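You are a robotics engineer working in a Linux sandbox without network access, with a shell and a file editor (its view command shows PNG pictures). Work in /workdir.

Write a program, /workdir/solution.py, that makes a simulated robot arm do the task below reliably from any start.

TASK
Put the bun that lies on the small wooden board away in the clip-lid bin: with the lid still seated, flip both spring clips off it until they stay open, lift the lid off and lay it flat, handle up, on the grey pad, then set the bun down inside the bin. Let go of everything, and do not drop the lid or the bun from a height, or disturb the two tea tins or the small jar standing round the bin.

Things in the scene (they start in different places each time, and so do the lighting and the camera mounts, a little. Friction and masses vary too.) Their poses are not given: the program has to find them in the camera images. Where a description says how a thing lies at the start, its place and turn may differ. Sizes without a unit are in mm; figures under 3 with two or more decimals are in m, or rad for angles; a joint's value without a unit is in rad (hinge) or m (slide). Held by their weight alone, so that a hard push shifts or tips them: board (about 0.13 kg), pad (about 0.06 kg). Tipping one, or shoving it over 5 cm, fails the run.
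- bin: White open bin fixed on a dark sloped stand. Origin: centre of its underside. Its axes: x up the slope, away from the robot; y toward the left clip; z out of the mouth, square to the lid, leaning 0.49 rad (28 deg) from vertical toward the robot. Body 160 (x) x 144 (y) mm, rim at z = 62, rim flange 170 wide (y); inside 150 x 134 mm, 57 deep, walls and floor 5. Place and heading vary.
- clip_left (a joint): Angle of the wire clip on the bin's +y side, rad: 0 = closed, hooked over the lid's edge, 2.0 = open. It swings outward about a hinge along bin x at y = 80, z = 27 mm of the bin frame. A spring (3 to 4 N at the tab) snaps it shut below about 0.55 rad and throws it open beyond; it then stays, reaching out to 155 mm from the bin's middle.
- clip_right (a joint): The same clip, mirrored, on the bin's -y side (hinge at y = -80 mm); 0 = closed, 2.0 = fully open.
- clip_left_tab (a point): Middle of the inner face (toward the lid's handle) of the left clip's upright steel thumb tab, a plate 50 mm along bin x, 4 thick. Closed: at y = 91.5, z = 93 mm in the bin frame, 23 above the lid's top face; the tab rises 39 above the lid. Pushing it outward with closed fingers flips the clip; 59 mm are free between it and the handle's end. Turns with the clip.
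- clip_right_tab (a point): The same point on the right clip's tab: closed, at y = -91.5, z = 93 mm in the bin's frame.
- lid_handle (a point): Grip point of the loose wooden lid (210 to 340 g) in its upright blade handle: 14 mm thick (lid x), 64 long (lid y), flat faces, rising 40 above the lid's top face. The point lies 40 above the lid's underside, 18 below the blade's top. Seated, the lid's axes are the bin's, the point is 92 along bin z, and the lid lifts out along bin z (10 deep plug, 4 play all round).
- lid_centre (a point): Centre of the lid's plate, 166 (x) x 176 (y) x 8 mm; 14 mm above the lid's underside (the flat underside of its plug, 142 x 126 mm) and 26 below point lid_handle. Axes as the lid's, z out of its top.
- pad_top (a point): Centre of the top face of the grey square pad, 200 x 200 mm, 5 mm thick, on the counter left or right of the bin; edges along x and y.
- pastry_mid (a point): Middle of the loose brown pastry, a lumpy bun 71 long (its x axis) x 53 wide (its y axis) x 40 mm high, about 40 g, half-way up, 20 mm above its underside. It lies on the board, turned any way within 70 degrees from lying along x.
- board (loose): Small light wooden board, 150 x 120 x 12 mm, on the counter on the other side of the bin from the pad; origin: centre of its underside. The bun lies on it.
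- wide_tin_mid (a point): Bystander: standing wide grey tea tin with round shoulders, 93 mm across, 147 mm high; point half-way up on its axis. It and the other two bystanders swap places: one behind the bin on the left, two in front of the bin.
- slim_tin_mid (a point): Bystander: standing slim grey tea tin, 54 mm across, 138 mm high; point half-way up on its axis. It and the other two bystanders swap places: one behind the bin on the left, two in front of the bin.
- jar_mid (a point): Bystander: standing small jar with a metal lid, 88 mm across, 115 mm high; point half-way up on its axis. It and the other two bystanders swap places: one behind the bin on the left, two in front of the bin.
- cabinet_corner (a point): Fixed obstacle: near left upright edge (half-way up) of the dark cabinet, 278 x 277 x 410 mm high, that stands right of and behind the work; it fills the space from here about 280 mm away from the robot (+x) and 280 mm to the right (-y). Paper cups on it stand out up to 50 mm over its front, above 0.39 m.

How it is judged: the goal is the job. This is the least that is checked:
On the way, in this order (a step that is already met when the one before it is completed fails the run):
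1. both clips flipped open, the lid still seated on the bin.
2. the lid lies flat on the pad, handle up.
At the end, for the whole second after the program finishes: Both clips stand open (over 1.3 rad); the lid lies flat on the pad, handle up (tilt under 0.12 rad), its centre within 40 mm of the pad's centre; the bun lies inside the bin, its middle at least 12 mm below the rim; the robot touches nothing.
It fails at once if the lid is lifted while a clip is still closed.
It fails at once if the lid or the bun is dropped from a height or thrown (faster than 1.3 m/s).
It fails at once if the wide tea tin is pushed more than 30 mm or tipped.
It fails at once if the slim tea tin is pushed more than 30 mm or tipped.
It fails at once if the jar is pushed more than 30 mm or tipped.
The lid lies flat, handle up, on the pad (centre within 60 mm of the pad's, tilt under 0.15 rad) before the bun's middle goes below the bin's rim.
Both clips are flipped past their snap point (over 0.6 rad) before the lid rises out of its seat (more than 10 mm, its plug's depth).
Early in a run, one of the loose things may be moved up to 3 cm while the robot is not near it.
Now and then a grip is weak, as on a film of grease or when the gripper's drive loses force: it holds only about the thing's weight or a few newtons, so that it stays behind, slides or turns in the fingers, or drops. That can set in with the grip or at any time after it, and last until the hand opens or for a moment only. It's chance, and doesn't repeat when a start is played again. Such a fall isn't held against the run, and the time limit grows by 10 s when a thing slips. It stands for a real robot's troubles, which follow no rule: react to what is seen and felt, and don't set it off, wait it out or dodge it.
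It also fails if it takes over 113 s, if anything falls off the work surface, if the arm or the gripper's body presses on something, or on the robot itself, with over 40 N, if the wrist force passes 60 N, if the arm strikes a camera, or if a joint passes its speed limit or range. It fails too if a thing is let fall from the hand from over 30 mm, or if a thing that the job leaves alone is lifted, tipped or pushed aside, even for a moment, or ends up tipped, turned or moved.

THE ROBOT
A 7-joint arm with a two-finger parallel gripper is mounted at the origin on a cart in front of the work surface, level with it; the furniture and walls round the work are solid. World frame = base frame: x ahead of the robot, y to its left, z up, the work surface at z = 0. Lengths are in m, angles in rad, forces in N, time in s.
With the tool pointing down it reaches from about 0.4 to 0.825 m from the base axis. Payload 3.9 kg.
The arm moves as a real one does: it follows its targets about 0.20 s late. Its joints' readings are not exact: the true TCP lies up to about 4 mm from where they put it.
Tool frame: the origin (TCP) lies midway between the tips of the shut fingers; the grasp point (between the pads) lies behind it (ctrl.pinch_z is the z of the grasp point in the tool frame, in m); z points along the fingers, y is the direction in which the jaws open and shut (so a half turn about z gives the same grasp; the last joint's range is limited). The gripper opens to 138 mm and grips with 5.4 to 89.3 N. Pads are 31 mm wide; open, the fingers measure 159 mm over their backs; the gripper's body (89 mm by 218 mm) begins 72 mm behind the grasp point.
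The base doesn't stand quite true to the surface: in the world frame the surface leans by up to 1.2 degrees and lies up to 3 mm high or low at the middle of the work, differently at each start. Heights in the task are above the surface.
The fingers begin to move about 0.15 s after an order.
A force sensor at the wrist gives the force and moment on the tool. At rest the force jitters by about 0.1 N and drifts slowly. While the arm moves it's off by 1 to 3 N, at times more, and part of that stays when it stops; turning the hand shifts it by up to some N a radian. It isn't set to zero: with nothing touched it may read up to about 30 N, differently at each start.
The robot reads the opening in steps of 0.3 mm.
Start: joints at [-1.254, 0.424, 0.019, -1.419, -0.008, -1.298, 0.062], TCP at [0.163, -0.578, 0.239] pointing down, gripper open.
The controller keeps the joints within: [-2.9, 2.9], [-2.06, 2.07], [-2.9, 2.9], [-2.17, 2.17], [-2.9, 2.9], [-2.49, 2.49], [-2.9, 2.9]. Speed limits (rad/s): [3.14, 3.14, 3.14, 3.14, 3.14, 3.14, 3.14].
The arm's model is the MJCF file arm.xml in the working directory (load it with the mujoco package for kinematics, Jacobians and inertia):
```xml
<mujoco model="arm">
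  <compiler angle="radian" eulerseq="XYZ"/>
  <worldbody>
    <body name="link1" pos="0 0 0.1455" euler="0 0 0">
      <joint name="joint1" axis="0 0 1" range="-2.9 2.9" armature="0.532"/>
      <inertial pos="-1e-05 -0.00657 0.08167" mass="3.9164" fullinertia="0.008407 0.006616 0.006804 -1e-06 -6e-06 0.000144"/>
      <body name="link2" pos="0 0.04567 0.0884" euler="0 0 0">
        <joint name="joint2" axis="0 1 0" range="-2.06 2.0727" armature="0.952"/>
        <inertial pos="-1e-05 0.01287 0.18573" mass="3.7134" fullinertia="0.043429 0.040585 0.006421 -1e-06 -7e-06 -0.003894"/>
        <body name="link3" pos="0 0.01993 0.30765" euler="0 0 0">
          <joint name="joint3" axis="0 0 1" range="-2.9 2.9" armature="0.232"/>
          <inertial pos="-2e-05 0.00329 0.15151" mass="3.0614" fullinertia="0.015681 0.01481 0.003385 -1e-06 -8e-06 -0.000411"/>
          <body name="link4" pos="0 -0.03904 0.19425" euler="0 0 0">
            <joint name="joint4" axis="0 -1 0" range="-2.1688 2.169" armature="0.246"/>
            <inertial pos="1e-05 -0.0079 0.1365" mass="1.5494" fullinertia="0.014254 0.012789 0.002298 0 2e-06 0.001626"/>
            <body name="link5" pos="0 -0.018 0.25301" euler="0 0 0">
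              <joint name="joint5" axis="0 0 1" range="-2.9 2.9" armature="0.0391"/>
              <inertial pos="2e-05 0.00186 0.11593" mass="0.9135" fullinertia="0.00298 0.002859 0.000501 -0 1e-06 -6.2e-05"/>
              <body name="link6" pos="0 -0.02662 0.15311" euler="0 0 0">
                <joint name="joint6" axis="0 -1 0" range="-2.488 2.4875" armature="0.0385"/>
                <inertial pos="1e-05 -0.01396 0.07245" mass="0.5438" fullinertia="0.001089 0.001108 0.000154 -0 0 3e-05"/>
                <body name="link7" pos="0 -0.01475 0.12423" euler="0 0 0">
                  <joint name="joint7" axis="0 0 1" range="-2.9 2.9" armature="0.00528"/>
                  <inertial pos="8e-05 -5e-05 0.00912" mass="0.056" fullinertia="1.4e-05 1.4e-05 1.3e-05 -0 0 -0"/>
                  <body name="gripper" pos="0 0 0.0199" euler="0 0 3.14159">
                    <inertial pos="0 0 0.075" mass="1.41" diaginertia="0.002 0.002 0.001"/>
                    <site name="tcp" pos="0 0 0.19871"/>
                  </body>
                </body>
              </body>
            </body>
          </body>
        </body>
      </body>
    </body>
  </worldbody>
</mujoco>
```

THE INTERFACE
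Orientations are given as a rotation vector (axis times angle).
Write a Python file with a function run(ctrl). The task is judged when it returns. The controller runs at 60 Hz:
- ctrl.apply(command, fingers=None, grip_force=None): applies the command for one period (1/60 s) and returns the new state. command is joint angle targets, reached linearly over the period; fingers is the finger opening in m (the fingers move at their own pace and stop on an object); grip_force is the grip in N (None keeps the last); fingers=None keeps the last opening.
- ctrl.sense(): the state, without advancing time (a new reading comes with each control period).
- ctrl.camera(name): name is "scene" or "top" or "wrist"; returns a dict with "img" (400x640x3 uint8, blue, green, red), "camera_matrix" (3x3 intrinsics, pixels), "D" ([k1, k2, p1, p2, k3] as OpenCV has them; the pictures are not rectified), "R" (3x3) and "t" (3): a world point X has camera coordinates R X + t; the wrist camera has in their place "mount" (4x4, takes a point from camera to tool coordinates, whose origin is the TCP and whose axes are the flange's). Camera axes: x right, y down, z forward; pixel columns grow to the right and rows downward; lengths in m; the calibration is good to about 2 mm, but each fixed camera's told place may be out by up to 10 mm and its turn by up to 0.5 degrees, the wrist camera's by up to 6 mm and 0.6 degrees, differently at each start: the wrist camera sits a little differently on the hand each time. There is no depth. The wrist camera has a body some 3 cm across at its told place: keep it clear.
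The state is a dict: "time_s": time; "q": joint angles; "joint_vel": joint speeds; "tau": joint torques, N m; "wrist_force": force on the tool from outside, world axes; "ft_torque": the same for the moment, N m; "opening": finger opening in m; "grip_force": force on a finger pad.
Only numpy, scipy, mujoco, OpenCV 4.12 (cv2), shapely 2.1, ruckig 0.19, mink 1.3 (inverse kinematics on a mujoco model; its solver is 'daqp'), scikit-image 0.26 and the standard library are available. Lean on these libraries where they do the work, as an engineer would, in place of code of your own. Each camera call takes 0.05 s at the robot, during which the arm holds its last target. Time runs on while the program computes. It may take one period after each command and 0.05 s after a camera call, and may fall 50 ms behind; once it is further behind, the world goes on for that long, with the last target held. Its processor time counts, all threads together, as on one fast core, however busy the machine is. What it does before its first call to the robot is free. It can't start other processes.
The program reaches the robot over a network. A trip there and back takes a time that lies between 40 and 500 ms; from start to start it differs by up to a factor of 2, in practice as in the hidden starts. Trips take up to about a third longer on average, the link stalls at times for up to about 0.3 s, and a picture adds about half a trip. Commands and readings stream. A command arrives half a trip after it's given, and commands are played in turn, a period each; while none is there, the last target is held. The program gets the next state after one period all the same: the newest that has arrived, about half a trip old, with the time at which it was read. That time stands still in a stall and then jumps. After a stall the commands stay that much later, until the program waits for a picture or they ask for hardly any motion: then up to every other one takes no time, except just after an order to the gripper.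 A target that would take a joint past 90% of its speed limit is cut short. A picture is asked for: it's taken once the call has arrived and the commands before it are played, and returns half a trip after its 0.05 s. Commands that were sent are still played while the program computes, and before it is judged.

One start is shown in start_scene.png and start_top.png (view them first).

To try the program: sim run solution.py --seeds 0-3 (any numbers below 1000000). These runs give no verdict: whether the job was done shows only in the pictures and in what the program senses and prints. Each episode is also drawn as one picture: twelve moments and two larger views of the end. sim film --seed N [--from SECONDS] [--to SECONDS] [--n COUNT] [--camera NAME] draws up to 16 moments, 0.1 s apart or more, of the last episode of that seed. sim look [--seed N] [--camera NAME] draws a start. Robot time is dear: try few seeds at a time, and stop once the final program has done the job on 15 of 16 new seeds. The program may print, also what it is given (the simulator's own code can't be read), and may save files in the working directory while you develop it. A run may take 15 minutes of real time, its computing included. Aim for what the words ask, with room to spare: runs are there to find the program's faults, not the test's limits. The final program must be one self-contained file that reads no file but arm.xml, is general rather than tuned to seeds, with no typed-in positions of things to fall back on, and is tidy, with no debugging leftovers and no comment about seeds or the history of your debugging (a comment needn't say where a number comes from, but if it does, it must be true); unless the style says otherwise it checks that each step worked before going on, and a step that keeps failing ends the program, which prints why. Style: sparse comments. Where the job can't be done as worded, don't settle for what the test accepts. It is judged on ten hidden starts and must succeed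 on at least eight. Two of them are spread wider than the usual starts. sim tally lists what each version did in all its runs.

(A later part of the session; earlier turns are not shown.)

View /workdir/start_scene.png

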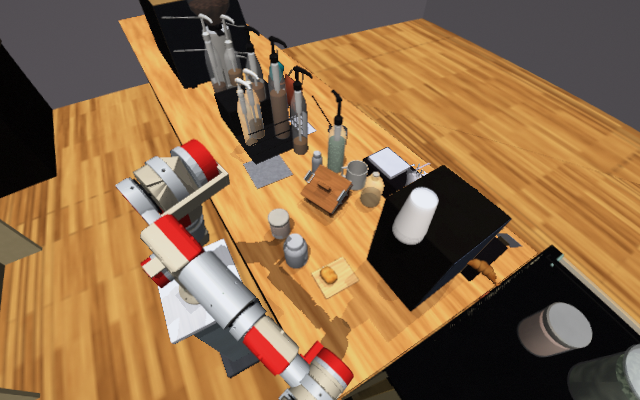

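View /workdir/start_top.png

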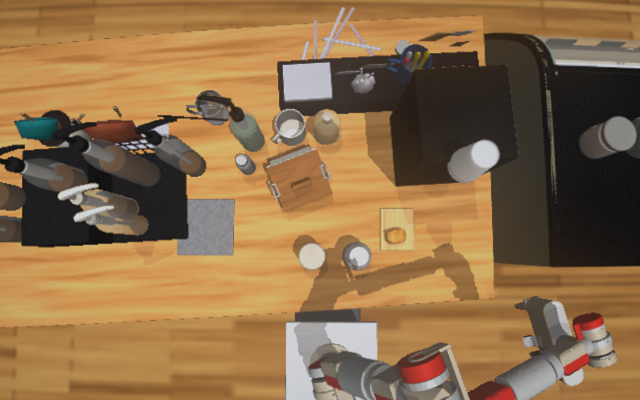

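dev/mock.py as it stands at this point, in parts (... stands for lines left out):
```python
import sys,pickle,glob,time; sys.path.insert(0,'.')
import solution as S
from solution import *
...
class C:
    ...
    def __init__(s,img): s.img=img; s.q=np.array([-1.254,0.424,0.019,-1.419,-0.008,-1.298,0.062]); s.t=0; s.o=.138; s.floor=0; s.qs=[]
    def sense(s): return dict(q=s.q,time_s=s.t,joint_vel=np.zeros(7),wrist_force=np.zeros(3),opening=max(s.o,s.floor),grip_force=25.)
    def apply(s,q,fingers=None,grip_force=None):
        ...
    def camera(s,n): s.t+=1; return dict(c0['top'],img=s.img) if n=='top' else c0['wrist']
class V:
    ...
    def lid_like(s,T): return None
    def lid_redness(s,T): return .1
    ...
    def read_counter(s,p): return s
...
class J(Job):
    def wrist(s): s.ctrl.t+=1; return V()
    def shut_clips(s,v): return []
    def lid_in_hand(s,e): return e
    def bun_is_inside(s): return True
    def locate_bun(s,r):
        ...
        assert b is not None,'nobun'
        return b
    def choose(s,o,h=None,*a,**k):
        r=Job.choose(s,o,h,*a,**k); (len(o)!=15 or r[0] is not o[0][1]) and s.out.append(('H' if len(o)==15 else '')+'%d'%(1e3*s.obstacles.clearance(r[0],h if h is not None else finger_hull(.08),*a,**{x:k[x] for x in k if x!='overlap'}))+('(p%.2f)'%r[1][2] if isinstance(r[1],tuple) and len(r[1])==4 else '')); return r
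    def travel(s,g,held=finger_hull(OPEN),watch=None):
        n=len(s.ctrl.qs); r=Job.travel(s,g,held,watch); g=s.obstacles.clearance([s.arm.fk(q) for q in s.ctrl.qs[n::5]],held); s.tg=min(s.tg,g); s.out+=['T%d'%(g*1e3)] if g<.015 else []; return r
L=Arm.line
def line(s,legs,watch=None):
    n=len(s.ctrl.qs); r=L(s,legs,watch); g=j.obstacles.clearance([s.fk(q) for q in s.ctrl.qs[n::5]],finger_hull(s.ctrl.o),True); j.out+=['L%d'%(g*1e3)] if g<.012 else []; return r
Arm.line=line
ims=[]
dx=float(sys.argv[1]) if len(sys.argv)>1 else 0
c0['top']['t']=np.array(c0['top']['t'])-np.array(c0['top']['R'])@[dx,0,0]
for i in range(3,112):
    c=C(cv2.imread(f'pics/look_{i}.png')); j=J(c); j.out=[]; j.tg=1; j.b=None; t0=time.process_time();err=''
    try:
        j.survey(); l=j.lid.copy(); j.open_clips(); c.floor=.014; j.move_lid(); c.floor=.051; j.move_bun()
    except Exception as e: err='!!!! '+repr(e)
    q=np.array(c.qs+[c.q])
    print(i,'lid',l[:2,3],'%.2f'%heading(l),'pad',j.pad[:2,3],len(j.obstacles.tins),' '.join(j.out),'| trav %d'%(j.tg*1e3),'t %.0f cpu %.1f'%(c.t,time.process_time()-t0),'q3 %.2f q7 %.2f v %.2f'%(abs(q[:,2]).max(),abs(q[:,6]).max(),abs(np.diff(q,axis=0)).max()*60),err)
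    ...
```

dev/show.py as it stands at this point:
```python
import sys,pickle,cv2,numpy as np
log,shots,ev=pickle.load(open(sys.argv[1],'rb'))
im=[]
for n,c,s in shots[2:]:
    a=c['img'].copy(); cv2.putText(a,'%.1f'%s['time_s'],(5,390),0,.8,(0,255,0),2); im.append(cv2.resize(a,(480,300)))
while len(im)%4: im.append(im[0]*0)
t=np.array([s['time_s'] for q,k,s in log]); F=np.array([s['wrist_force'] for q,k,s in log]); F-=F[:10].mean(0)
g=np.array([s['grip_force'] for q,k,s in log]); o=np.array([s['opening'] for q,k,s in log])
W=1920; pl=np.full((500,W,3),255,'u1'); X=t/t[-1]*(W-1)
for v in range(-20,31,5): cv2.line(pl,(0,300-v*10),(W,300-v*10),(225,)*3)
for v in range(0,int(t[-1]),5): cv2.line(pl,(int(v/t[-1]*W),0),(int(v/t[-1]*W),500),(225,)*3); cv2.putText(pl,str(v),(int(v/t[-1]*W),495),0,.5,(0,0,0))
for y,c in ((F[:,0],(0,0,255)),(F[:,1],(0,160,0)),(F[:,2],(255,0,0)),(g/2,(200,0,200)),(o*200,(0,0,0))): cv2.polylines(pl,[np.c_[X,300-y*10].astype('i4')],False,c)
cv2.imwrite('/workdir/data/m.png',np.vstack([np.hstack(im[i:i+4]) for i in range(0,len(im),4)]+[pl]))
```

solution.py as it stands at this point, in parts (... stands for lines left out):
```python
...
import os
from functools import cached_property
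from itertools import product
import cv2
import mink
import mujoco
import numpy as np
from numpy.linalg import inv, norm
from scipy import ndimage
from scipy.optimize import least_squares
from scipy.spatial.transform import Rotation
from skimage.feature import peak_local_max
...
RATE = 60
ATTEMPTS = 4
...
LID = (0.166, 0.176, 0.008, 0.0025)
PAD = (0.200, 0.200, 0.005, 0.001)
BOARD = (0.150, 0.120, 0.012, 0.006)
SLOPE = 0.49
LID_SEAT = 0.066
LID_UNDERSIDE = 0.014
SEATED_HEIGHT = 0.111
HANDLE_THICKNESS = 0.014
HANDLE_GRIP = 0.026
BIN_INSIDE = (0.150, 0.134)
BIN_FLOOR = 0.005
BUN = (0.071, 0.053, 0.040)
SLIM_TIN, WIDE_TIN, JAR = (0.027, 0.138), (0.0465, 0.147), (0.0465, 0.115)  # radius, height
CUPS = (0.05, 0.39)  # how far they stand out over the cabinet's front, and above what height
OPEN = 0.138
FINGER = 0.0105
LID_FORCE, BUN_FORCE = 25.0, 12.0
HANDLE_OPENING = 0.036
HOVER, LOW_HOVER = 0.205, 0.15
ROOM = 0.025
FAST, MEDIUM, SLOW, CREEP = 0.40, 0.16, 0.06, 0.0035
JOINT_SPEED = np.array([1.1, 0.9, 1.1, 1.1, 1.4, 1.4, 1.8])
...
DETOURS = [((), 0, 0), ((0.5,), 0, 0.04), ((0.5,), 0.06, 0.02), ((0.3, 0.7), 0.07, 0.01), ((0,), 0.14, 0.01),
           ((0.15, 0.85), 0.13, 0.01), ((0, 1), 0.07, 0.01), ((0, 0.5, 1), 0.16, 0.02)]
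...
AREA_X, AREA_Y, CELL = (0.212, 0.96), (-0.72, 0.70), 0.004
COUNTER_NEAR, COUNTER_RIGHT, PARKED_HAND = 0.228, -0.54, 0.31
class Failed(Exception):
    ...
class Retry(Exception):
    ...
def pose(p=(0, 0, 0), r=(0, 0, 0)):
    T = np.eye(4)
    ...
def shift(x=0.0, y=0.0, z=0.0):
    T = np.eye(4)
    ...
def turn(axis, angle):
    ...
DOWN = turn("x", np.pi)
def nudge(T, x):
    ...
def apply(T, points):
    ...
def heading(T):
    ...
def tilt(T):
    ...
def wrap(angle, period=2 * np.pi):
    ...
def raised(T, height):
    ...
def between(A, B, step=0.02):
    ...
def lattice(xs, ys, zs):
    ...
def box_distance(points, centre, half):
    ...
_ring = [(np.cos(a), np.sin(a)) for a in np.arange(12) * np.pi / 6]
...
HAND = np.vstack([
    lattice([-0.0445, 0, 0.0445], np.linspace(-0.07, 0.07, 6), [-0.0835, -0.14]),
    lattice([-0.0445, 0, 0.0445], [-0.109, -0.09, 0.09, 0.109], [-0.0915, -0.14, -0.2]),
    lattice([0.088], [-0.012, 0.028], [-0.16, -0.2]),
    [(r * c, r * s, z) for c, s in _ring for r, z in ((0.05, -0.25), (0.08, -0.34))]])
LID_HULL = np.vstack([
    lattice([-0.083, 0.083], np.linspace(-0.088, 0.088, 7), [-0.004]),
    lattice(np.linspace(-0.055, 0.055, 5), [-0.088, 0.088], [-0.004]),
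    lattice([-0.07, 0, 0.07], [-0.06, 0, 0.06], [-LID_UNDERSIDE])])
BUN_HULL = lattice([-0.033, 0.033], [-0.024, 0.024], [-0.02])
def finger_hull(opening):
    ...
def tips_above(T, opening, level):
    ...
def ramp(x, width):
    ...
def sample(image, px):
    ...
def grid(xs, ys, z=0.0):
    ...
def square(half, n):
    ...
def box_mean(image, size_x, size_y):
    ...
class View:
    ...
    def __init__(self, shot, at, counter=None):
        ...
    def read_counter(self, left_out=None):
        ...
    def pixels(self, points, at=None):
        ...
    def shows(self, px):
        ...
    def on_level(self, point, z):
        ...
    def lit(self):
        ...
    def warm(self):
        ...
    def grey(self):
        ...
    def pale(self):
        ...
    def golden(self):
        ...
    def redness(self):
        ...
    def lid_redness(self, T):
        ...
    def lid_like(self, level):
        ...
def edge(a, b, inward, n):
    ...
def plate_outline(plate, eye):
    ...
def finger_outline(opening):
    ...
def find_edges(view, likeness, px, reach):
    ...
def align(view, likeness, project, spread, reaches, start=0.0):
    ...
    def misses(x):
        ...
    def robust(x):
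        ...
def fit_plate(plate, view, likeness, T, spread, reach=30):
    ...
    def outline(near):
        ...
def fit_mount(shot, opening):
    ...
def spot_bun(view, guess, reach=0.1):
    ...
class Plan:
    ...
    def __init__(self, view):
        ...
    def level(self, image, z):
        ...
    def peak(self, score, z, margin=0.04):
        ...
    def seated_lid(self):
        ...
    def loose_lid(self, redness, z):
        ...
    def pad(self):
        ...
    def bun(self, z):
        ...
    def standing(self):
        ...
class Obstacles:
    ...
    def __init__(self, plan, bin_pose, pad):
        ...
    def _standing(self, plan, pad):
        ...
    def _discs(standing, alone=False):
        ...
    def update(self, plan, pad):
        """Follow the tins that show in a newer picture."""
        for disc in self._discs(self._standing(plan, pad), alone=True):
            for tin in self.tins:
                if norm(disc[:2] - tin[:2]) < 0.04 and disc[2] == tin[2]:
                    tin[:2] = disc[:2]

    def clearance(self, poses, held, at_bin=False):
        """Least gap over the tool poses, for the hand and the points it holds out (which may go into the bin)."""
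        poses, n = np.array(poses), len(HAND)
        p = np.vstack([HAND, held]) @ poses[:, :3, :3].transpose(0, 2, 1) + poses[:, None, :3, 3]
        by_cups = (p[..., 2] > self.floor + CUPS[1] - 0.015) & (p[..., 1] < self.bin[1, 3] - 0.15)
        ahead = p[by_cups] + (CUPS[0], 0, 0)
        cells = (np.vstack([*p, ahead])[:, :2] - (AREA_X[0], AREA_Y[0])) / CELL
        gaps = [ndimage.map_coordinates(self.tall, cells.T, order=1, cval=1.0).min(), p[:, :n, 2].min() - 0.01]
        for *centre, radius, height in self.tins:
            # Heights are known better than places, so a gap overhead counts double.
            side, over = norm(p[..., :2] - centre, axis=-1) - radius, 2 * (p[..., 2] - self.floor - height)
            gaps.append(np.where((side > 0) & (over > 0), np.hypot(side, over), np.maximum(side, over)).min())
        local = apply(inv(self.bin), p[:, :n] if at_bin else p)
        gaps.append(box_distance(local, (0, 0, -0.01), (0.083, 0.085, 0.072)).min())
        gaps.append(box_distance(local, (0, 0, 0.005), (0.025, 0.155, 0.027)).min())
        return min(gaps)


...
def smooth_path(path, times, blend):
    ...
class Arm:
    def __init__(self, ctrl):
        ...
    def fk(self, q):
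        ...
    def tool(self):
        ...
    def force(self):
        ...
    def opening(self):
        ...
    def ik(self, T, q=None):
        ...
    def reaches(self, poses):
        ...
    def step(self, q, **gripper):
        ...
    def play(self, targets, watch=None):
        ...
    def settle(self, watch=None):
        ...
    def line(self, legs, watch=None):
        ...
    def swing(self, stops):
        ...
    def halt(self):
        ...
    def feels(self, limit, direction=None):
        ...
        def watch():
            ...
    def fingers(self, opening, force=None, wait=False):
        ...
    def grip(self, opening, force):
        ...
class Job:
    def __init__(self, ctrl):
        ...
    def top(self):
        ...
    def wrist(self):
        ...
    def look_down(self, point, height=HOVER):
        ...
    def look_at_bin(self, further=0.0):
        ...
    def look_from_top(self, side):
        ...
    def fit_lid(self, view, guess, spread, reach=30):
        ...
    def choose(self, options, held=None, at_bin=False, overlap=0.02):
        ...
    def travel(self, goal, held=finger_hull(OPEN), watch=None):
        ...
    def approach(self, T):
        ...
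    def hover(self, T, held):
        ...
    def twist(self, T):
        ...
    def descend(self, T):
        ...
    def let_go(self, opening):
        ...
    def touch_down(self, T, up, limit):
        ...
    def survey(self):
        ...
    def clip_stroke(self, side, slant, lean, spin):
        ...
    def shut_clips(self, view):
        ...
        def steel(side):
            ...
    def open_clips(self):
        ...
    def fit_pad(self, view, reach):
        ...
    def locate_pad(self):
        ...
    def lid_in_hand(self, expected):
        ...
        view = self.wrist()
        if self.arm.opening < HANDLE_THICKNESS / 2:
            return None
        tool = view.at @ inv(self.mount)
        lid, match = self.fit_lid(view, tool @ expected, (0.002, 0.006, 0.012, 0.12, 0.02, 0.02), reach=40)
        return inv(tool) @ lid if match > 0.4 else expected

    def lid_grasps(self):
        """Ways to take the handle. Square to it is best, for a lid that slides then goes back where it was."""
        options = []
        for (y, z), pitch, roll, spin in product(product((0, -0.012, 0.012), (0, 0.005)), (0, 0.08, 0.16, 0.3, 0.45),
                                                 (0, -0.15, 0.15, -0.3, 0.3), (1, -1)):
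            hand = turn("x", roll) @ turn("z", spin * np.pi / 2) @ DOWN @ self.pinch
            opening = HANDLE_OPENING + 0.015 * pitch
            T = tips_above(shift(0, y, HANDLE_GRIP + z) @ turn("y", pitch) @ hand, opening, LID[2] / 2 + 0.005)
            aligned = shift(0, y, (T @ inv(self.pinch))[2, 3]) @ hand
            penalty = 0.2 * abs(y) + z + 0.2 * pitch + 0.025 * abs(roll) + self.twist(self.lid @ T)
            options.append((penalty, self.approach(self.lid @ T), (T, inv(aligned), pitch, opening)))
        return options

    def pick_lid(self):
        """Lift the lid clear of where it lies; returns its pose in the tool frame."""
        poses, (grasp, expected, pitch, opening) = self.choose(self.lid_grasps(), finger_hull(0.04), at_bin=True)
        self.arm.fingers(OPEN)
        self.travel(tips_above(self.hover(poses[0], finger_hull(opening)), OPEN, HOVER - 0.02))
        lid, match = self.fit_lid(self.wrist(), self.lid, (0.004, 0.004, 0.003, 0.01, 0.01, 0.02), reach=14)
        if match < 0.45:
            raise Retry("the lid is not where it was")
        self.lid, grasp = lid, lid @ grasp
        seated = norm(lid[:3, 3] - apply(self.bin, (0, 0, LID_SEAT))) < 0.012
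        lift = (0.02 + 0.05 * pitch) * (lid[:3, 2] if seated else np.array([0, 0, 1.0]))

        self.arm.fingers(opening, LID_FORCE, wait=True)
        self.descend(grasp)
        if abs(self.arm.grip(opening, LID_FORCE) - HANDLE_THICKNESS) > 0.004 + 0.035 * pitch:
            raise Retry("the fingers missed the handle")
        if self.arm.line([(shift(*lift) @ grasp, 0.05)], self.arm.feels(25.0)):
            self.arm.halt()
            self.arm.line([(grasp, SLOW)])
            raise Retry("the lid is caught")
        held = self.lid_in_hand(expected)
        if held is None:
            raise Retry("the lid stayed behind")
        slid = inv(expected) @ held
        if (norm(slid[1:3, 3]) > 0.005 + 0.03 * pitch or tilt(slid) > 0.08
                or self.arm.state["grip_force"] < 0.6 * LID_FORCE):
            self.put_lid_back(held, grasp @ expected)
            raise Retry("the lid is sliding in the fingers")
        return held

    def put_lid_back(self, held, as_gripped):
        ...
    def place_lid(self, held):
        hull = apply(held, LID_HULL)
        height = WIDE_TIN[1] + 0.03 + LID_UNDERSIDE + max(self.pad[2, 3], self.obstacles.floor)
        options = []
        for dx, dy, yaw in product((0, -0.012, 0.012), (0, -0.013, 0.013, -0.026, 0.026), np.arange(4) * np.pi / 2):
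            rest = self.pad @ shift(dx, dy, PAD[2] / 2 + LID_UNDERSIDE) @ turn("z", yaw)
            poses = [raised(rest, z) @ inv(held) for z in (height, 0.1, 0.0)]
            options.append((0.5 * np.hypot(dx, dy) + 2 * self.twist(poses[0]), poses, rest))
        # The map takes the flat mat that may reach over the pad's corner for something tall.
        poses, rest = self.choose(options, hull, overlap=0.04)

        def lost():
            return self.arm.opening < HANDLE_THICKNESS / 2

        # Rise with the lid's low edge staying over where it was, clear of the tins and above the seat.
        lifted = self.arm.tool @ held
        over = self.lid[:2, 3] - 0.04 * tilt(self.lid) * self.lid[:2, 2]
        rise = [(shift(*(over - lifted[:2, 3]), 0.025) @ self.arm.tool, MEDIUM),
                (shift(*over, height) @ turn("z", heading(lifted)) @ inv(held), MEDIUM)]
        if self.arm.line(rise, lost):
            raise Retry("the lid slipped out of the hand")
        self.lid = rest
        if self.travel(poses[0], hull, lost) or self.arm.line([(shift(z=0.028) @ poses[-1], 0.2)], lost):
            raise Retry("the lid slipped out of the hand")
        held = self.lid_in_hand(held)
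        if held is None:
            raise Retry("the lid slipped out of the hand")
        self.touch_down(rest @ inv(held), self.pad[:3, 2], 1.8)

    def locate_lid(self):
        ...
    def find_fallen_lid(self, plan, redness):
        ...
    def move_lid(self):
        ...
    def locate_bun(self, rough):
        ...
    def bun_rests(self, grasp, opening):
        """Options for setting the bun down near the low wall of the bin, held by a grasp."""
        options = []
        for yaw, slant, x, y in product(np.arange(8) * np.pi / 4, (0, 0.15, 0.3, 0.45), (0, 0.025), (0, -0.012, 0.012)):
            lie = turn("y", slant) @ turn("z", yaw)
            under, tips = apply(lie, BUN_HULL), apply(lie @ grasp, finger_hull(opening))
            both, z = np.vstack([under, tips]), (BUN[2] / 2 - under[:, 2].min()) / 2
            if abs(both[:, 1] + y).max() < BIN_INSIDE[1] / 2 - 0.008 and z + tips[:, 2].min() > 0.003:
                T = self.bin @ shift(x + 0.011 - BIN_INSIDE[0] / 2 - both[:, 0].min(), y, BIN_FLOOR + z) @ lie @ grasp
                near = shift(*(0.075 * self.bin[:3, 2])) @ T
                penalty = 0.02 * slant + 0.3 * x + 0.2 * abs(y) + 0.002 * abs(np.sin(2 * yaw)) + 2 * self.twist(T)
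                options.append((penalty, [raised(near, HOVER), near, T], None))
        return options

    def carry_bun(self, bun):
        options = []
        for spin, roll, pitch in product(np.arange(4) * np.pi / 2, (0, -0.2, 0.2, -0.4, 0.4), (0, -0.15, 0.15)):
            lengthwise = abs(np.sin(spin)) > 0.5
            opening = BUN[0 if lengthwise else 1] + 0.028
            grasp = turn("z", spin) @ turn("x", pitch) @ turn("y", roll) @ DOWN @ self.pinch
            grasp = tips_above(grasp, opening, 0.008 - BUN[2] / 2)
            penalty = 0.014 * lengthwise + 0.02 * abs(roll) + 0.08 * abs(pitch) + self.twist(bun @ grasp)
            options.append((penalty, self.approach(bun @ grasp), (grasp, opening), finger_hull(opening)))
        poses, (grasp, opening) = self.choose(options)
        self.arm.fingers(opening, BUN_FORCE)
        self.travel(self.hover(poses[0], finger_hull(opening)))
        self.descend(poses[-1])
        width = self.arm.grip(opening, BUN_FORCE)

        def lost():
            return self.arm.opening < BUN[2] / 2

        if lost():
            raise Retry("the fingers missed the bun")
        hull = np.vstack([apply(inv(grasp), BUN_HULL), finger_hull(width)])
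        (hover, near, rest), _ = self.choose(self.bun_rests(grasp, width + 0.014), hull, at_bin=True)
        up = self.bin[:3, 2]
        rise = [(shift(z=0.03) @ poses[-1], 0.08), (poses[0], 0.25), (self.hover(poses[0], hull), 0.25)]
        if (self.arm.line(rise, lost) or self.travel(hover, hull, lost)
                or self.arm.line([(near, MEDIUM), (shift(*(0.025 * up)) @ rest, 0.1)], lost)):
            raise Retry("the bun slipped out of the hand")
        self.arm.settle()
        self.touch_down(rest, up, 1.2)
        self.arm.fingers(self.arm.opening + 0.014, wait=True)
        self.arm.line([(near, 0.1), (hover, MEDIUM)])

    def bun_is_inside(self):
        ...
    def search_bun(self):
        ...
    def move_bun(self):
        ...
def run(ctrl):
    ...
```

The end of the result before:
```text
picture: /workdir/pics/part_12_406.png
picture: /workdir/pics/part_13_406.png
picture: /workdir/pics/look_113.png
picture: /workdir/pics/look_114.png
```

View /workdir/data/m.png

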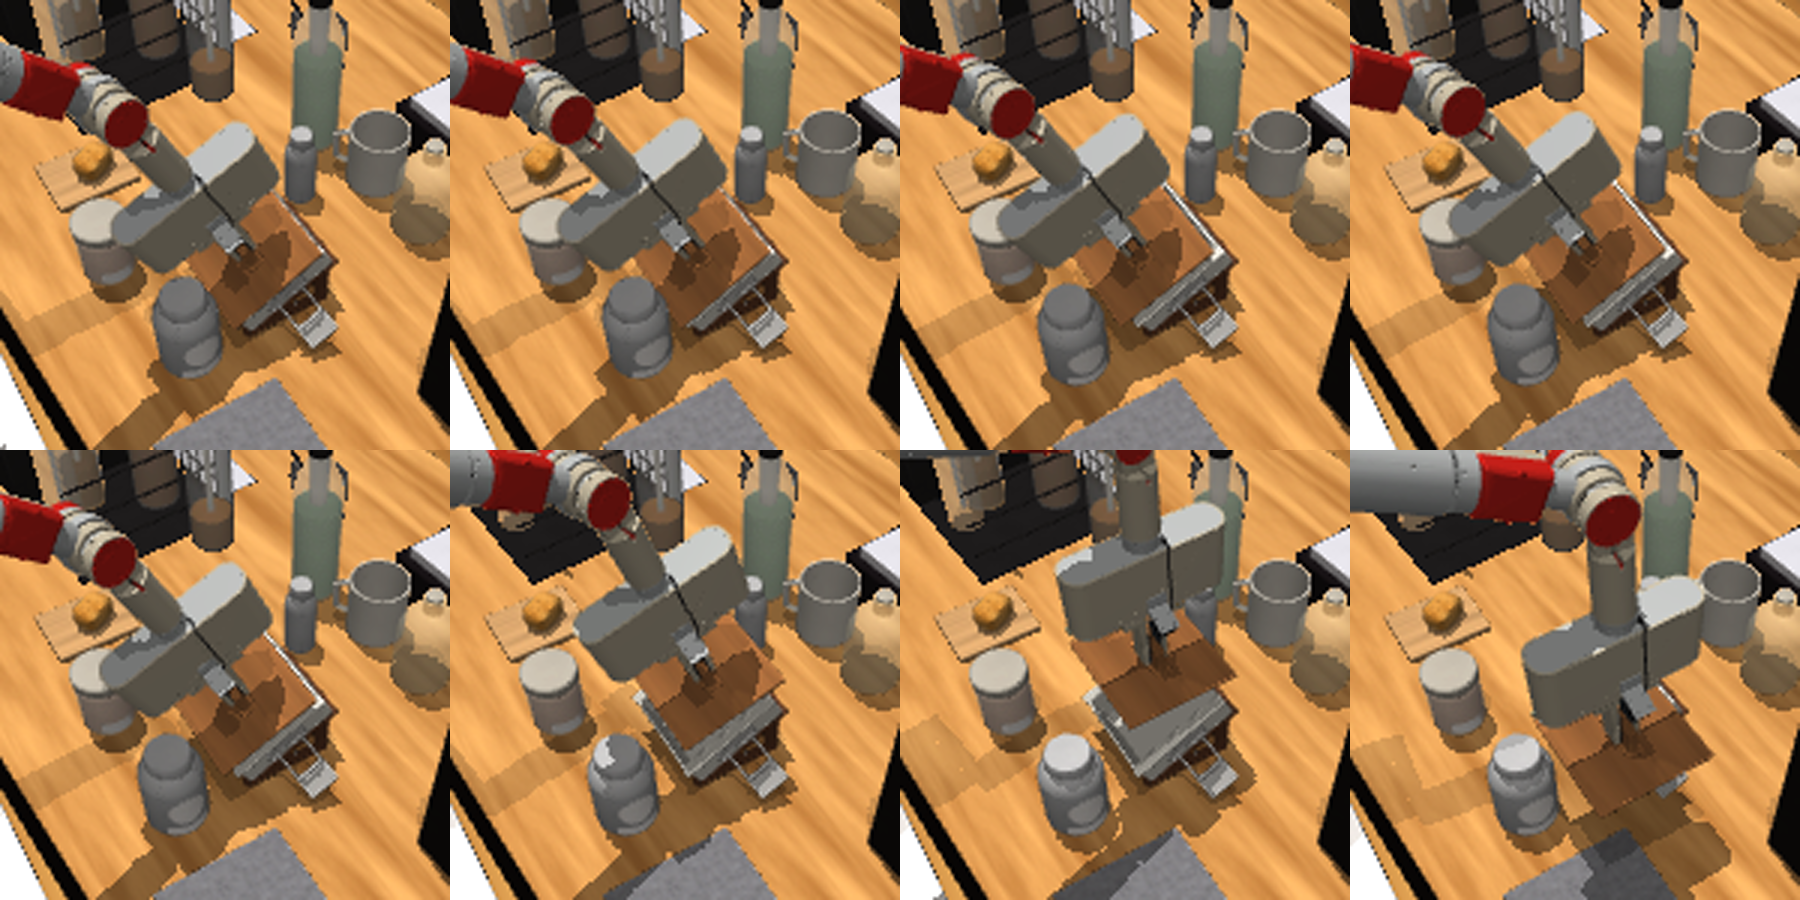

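```bash
cd /workdir && cat > dev/edge.py <<'E'
exec(open('dev/mock.py').read().split('L=Arm.line')[0])
out=[]
for i in [*range(3,112),113,114]:
    c=C(cv2.imread(f'pics/look_{i}.png')); j=J(c); j.out=[]; j.tg=1; j.survey()
    poses,(T,e,pitch,o)=Job.choose(j,j.lid_grasps(),finger_hull(.04),at_bin=True)
    edge=apply(j.lid,lattice([-.083],np.linspace(-.088,.088,45),[.004]))
    g=[((norm(edge[:,:2]-t[:2],axis=1)-t[2]).min(),t[3]) for t in j.obstacles.tins]
    out.append((i,*np.array(min(g))*1e3,pitch*100,j.obstacles.clearance(poses,finger_hull(.04),True)*1e3))
out=np.array(out); np.set_printoptions(precision=0); print(out[np.argsort(out[:,1])][:30])
E
python dev/edge.py; python - <<'E'
import cv2,numpy as np
cv2.imwrite('/workdir/data/m.png',np.hstack([cv2.resize(cv2.imread(f'/workdir/pics/look_{i}.png')[160:300,240:380],None,fx=6,fy=6,interpolation=cv2.INTER_CUBIC) for i in (113,114)]))
E
```

View /workdir/data/m.png

```text
[[114.   6. 147.   0.  30.]
 [113.   8. 147.   8.  34.]
 [ 86.   9. 115.   0.  23.]
 [ 54.  12. 138.   0.  72.]
 [ 35.  18. 138.   0.  33.]
 [ 82.  18. 115.   0.  49.]
 [ 24.  20. 115.   0.  46.]
 [ 99.  20. 147.   0.  21.]
 [ 31.  20. 138.   0.  28.]
 [ 23.  21. 115.   0.  31.]
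 [ 30.  22. 115.   8.  62.]
 [ 65.  22. 147.   8.  34.]
 [ 26.  22. 138.   8.  42.]
 [ 83.  23. 138.   0.  35.]
 [100.  23. 115.   0.  65.]
 [ 49.  24. 147.   0.  20.]
 [ 37.  24. 147.   0.  20.]
 [ 14.  25. 115.   0.  32.]
 [ 91.  25. 147.   8.  34.]
 [ 27.  25. 138.   0.  29.]
 [ 66.  25. 138.   0.  21.]
 [ 46.  25. 115.   0.  21.]
 [ 90.  25. 115.   0.  29.]
 [ 16.  26. 147.   0.  26.]
 [ 88.  26. 115.   0.  32.]
 [ 73.  26. 147.   8.  33.]
 [ 25.  26. 147.   0.  21.]
 [ 52.  26. 147.   8.  57.]
 [  3.  26. 147.   0.  20.]
 [ 15.  27. 115.   0.  24.]]
```

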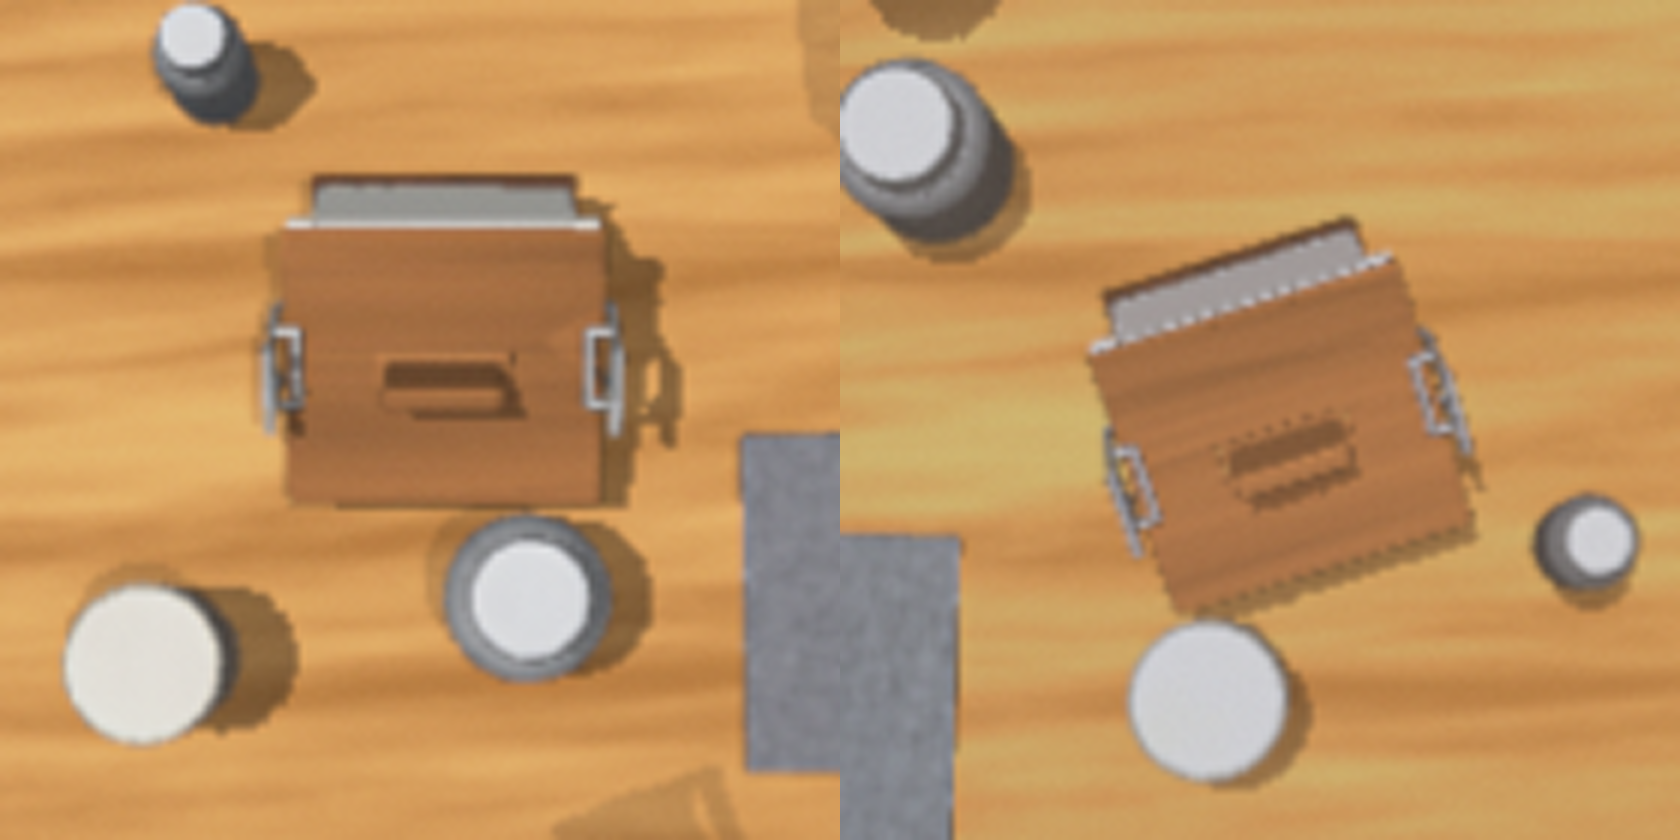

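```bash
cd /workdir && cat > dev/play.py <<'E'
import sys,pickle,glob; sys.path.insert(0,'.')
from solution import *
np.set_printoptions(precision=2,suppress=True,linewidth=200)
class C:
    def sense(s): return dict(q=np.zeros(7))
arm=Arm(C()); ims=[]
for key,p,r in (('0369',(594.2,-29.3,107.7),(-.039,-.494,-.161)),('0244',(614.8,25.3,106),(-.059,-.485,-.22)),('0265',(632.3,-11.9,106.1),(.061,-.496,.141)),('1201',(555.5,-7.9,105.5),(.003,-.489,.027)),('1415',(529.3,56.7,106.4),(-.003,-.504,.037))):
    log,shots,ev=pickle.load(open(glob.glob(f'data/**/run_*{key}.pkl',recursive=True)[0],'rb'))
    B=pose(np.array(p)/1e3,r)@shift(z=-LID_SEAT); cnt=View(shots[2][1],np.eye(4)).read_counter().counter; mount,_=fit_mount(shots[1][1],shots[1][2]['opening'])
    v=View(shots[12][1],arm.fk(shots[12][2]['q'])@mount,cnt)
    pts=grid(np.arange(.1,-.1,-.0005),np.arange(.1,-.1,-.0005),.062); im=sample(v.img,v.pixels(apply(B,pts))).astype('u1')
    cv2.rectangle(im,(200-170,200-160),(200+170,200+160),(0,0,255)); ims.append(im)
cv2.imwrite('data/m.png',np.hstack(ims))
E
python dev/play.py; cat > dev/edge2.py <<'E'
exec(open('dev/mock.py').read().split('L=Arm.line')[0])
for i in (113,30,65,26,91,89,69):
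    c=C(cv2.imread(f'pics/look_{i}.png')); j=J(c); j.out=[]; j.tg=1; j.survey(); print(i,j.lid[:2,3],heading(j.lid))
    rows=[]
    for pen,poses,(T,e,pitch,o) in j.lid_grasps():
        if pitch==0:
            q=None; qs=[]
            for P in poses:
                q=j.arm.ik(P,q); qs.append(q)
                if q is None: break
            rows.append((pen*1e3,j.obstacles.clearance(poses,finger_hull(.04),True)*1e3,j.arm.reaches(poses),*(np.full(7,9) if q is None else qs[-1]),))
    rows=np.array(rows); print(rows[np.argsort(rows[:,0]-np.minimum(rows[:,1],25))][[0,1,2,3,8,14]].round(2),'feasible',rows[:,2].sum())
E
python dev/edge2.py
```

View /workdir/data/m.png

```text
113 [0.515 0.07 ] -0.0030403953948969255
[[ 9.01 27.93  0.    1.13  0.5  -0.78 -2.14 -0.41 -0.37  2.48]
 [ 9.13 27.93  0.    1.13  0.5  -0.78 -2.14 -0.41 -0.37 -0.66]
 [ 7.61 22.56  0.    1.09  0.44 -0.79 -2.14 -0.07 -0.28  2.09]
 [10.19 25.92  0.    1.1   0.44 -0.83 -2.14  0.   -0.29  2.  ]
 [ 5.19 19.49  0.    1.08  0.45 -0.81 -2.14  0.01 -0.28  1.99]
 [12.61 31.38  0.    1.11  0.43 -0.8  -2.14 -0.08 -0.3   2.09]] feasible 12.0
30 [ 0.483 -0.025] -0.06098821711931064
[[ 1.45 63.38  0.    9.    9.    9.    9.    9.    9.    9.  ]
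 [ 1.69 63.38  0.    9.    9.    9.    9.    9.    9.    9.  ]
 [ 3.83 63.46  0.    9.    9.    9.    9.    9.    9.    9.  ]
 [ 3.88 63.05  0.    9.    9.    9.    9.    9.    9.    9.  ]
 [ 5.37 62.37  0.    9.    9.    9.    9.    9.    9.    9.  ]
 [ 7.65 61.94  0.    9.    9.    9.    9.    9.    9.    9.  ]] feasible 0.0
65 [ 0.514 -0.003] -0.14931101383447545
[[ 6.37 21.31  0.    0.81  0.36 -0.78 -2.14  0.45 -0.29  1.45]
 [ 6.78 21.31  0.    0.81  0.36 -0.78 -2.14  0.45 -0.29 -1.7 ]
 [ 7.56 21.78  0.    0.96  0.47 -0.88 -2.14  0.17 -0.28  1.82]
 [ 7.88 21.78  0.    0.96  0.47 -0.88 -2.14  0.17 -0.28 -1.32]
 [ 1.36 12.48  0.    0.79  0.37 -0.76 -2.14  0.46 -0.28  1.43]
 [ 4.15 12.78  0.    0.82  0.37 -0.75 -2.14  0.41 -0.27 -1.63]] feasible 12.0
26 [ 0.501 -0.003] -0.12394685870185482
[[ 1.39 33.5   0.    0.93  0.42 -0.91 -2.14  0.59 -0.31  1.32]
 [ 1.75 33.5   0.    0.93  0.42 -0.91 -2.14  0.59 -0.31 -1.82]
 [ 3.77 34.26  0.    0.9   0.42 -0.92 -2.14  0.64 -0.32  1.24]
 [ 3.82 33.23  0.    0.95  0.42 -0.9  -2.14  0.53 -0.3   1.4 ]
 [ 6.39 42.32  0.    0.95  0.41 -0.93 -2.14  0.57 -0.32  1.34]
 [ 8.77 43.08  0.    0.92  0.41 -0.94 -2.14  0.62 -0.32  1.26]] feasible 0.0
91 [0.505 0.051] -0.09174641436457907
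[[ 5.15 26.68  0.    1.13  0.48 -0.89 -2.14  0.07 -0.3   2.01]
 [ 5.49 26.68  0.    1.13  0.48 -0.89 -2.14  0.07 -0.3  -1.13]
 [ 7.57 34.39  0.    1.14  0.47 -0.86 -2.14 -0.03 -0.31  2.13]
 [ 7.87 34.39  0.    1.14  0.47 -0.86 -2.14 -0.03 -0.31 -1.02]
 [ 7.53 22.98  0.    1.12  0.49 -0.92 -2.14  0.15 -0.3   1.9 ]
 [10.49 34.59  0.    1.15  0.48 -0.91 -2.14  0.05 -0.32 -1.12]] feasible 0.0
89 [0.458 0.014] 0.11887664147684021
[[ 1.49 33.72  0.    9.    9.    9.    9.    9.    9.    9.  ]
 [ 1.65 33.72  0.    9.    9.    9.    9.    9.    9.    9.  ]
 [ 3.86 32.91  0.    9.    9.    9.    9.    9.    9.    9.  ]
 [ 3.92 34.53  0.    9.    9.    9.    9.    9.    9.    9.  ]
 [ 6.49 42.54  0.    9.    9.    9.    9.    9.    9.    9.  ]
 [ 8.85 42.97  0.    9.    9.    9.    9.    9.    9.    9.  ]] feasible 0.0
69 [0.484 0.052] 0.06500509763885479
[[ 1.43 48.4   0.    9.    9.    9.    9.    9.    9.    9.  ]
 [ 1.72 48.4   0.    9.    9.    9.    9.    9.    9.    9.  ]
 [ 3.8  40.07  0.    9.    9.    9.    9.    9.    9.    9.  ]
 [ 3.85 58.02  0.    9.    9.    9.    9.    9.    9.    9.  ]
 [ 5.4  64.53  0.    1.24  0.58 -1.13 -2.14  0.79 -0.36 -2.  ]
 [ 7.67 74.07  0.    1.27  0.57 -1.12 -2.14  0.72 -0.35  1.24]] feasible 0.0
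```

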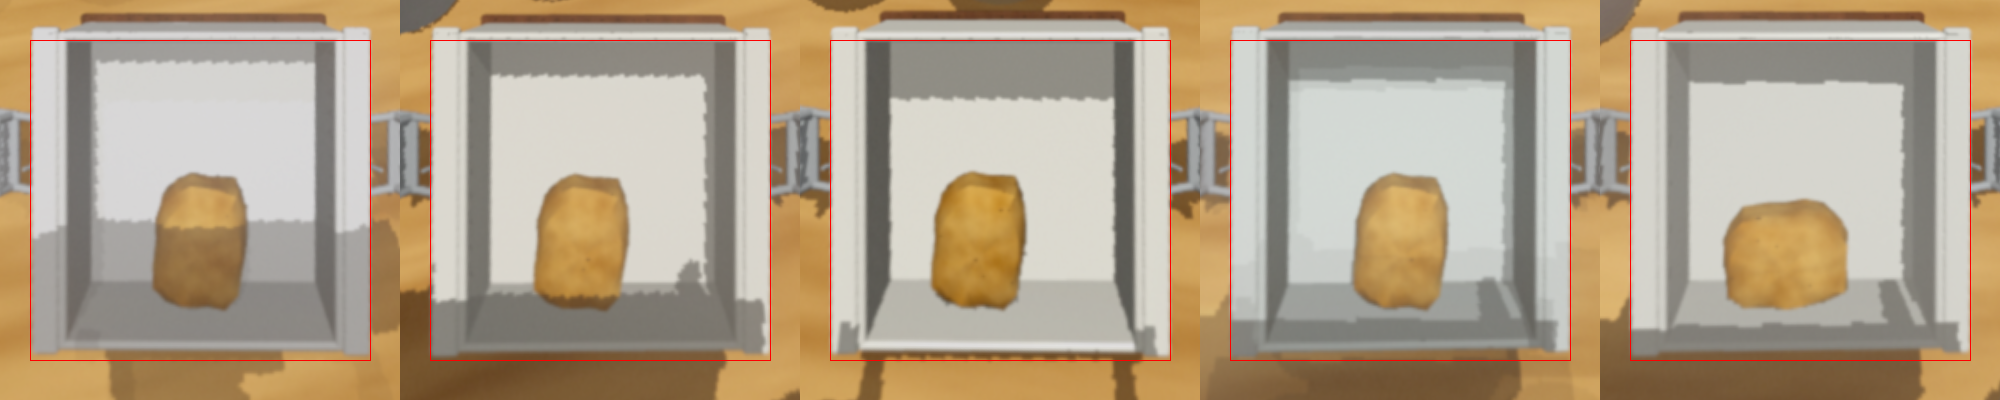

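```bash
cd /workdir && python - <<'E'
exec(open('dev/ed.py').read())
rep("        for *centre, radius, height in self.tins:\n            # Heights","        local = apply(inv(self.bin), p[:, :n]","")
sub("""        gaps = [ndimage.map_coordinates(self.tall, cells.T, order=1, cval=1.0).min(), p[:, :n, 2].min() - 0.01]
""","""        gaps = [ndimage.map_coordinates(self.tall, cells.T, order=1, cval=1.0).min(),
                self.gap_to_tins(p), p[:, :n, 2].min() - 0.01]
""")
sub("    def clearance(self, poses,",'''    def gap_to_tins(self, p):
        gaps = [1.0]
        for *centre, radius, height in self.tins:
            # Heights are known better than places, so a gap overhead counts double.
            side, over = norm(p[..., :2] - centre, axis=-1) - radius, 2 * (p[..., 2] - self.floor - height)
            gaps.append(np.where((side > 0) & (over > 0), np.hypot(side, over), np.maximum(side, over)).min())
        return min(gaps)

    def clearance(self, poses,''')
rep("    def lid_grasps(self):","            hand = turn(\"x\", roll) @ turn(\"z\", spin * np.pi / 2)",'''    def lid_grasps(self):
        """Ways to take the handle. Square to it is best: a pitched grip swings the lid's low edge out."""
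        room = self.obstacles.gap_to_tins(apply(self.lid, LID_HULL)) - 0.01
        options = []
        for y, z, pitch, roll, spin in product((0, -0.012, 0.012), (0, 0.005), (0, 0.04, 0.08, 0.12, 0.18, 0.3, 0.45),
                                               (0, -0.15, 0.15, -0.3, 0.3), (1, -1)):
''')
sub("""            penalty = 0.2 * abs(y) + z + 0.2 * pitch + 0.025 * abs(roll) + self.twist(self.lid @ T)
""","""            crowding = 3 * max(0.08 * pitch - max(room, 0), 0)
            penalty = 0.2 * abs(y) + z + 0.2 * pitch + 0.025 * abs(roll) + crowding + self.twist(self.lid @ T)
""")
sub("""        lift = (0.02 + 0.05 * pitch) * (lid[:3, 2] if seated else np.array([0, 0, 1.0]))
""","""        # The plug's play up the slope lets a seated lid rise almost plumb, clear of a tin just in front of it.
        lift = lid[:3, :3] @ (0.007 + 0.035 * pitch, 0, 0.015 + 0.08 * pitch) if seated else (0, 0, 0.02 + 0.05 * pitch)
""")
sub("over = self.lid[:2, 3] - 0.04 * tilt","over = self.lid[:2, 3] - 0.06 * tilt")
sub("z + tips[:, 2].min() > 0.003:","z + tips[:, 2].min() > 0.005:")
sub("""        self.touch_down(rest, up, 1.2)
""","""        self.touch_down(rest, up, 1.2)
        self.arm.line([(shift(*(0.002 * up)) @ self.arm.tool, SLOW)])
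""")
save()
s=open('dev/mock.py').read()
s=s.replace("range(3,112)","[*range(3,112),113,114]")
open('dev/mock.py','w').write(s)
E
awk 'length>120{print FNR": "length}' solution.py
for d in 0 -0.025; do python dev/mock.py $d > data/mock$d.txt 2>&1 & done
for s in 300 301 302 303 304 306 307; do sim film --seed $s --from 24 --to 42 --n 4 --camera top >/dev/null; sim film --seed $s --from 0 --to 3 --n 4 --camera top > /dev/null; done; python - <<'E'
import cv2,numpy as np,glob,os
rows=[]
def tiles(p):
    im=cv2.imread(p); h,w=im.shape[0]//2,im.shape[1]//2
    return [cv2.cvtColor(im[r*h:(r+1)*h,c*w:(c+1)*w][150:330,200:420],cv2.COLOR_BGR2GRAY) for r in (0,1) for c in (0,1)]
for s in (300,301,302,303,304,306,307):
    a,b=sorted(glob.glob(f'/workdir/pics/part_*_{s}.png'),key=os.path.getmtime)[-2:]
    g0=tiles(b)[0]; x=tiles(a)[3]; row=cv2.resize(np.dstack([x,x,g0]),None,fx=2,fy=2); cv2.putText(row,str(s),(3,25),0,.7,(255,255,255),2); rows.append(row)
rows.append(rows[0]*0); cv2.imwrite('/workdir/data/m.png',np.vstack([np.hstack(rows[:4]),np.hstack(rows[4:])]))
E
wait; for d in 0 -0.025; do echo == $d; wc -l < data/mock$d.txt; grep -E '!!!' data/mock$d.txt | cut -c1-220; done; grep -E ' [TLH]?-[0-9]+ | [0-9] \| |p0.(0[1-9]|[1-9])|^11[34]' data/mock0.txt | cut -c1-200; sed -E 's/.* ([0-9]+)( [HLT][0-9]+)* \| trav.*/\1/' data/mock0.txt | sort -n | head -12 | xargs
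```

View /workdir/data/m.png

```text
== 0
111
== -0.025
111
26 lid [ 0.501 -0.003] -0.12 pad [ 0.4   -0.288] 3 117 74 117 109 41(p0.08) 41 109 109 94 23 | trav 36 t 65 cpu 1.5 q3 0.47 q7 2.47 v 1.80 
30 lid [ 0.483 -0.025] -0.06 pad [0.324 0.288] 3 119 46 119 151 60(p0.04) 58 151 59 59 23 | trav 26 t 64 cpu 1.4 q3 0.48 q7 1.32 v 1.53 
52 lid [ 0.499 -0.019] -0.25 pad [0.332 0.332] 3 120 60 120 149 56(p0.08) 49 149 75 94 24 | trav 36 t 65 cpu 1.2 q3 0.57 q7 1.73 v 1.80 
60 lid [0.482 0.065] -0.07 pad [ 0.356 -0.312] 3 119 77 119 119 80(p0.08) 53 119 83 58 23 | trav 36 t 66 cpu 1.7 q3 0.60 q7 2.57 v 1.80 
65 lid [ 0.514 -0.003] -0.15 pad [ 0.348 -0.32 ] 3 120 61 120 134 33(p0.08) 100 134 108 41 21 L9 L10 L9 | trav 19 t 64 cpu 1.2 q3 0.52 q7 1.59 v 1.71 
69 lid [0.484 0.052] 0.07 pad [ 0.348 -0.26 ] 3 120 T6 83 120 126 29(p0.04) 80 126 102 89 23 | trav 6 t 65 cpu 1.5 q3 0.57 q7 2.60 v 1.80 
73 lid [0.511 0.045] -0.33 pad [ 0.344 -0.224] 3 119 49 119 166 22(p0.04) 57 166 57 69 29 | trav 38 t 64 cpu 1.1 q3 0.60 q7 1.13 v 1.67 
81 lid [0.516 0.088] 0.09 pad [ 0.344 -0.184] 3 119 73 119 138 21(p0.04) 66 138 27 23 25 | trav 18 t 65 cpu 0.8 q3 0.56 q7 2.29 v 1.80 
89 lid [0.458 0.014] 0.12 pad [ 0.34  -0.312] 3 117 77 117 142 52(p0.04) 56 142 148 93 23 | trav 18 t 65 cpu 1.2 q3 0.53 q7 2.48 v 1.80 
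91 lid [0.505 0.051] -0.09 pad [ 0.384 -0.292] 3 120 63 120 125 34(p0.08) 107 125 129 94 24 | trav 34 t 65 cpu 1.1 q3 0.57 q7 1.32 v 1.80 
93 lid [ 0.5   -0.007] -0.10 pad [0.352 0.332] 3 120 27 120 101 32(p0.08) 86 101 151 25 23 | trav 23 t 64 cpu 0.8 q3 0.40 q7 1.56 v 1.80 
94 lid [ 0.484 -0.004] -0.05 pad [0.328 0.296] 3 120 40 120 130 44(p0.04) 37 130 107 94 23 | trav 24 t 65 cpu 0.8 q3 0.59 q7 1.35 v 1.80 
108 lid [0.599 0.115] 0.21 pad [0.42  0.464] 3 120 83 120 21 30(p0.00) -14 T-13 L8 L8 L8 H16 L8 27 64 57 29 | trav -13 t 66 cpu 1.2 q3 0.02 q7 2.43 v 1.80 
110 lid [0.489 0.07 ] -0.14 pad [ 0.336 -0.276] 3 118 T10 53 118 142 42(p0.12) 34 142 67 76 23 | trav 10 t 64 cpu 1.3 q3 0.53 q7 1.23 v 1.78 
113 lid [0.515 0.07 ] -0.00 pad [ 0.388 -0.2  ] 3 120 48 120 109 31(p0.04) 27 H27 109 48 34 24 | trav 27 t 64 cpu 1.2 q3 0.59 q7 1.09 v 1.66 
114 lid [0.476 0.065] 0.30 pad [0.328 0.36 ] 3 120 48 120 109 30(p0.00) 66 109 158 53 28 | trav 22 t 63 cpu 1.2 q3 0.57 q7 1.29 v 1.54 
16 20 21 21 21 21 22 22 22 22 22 23
```

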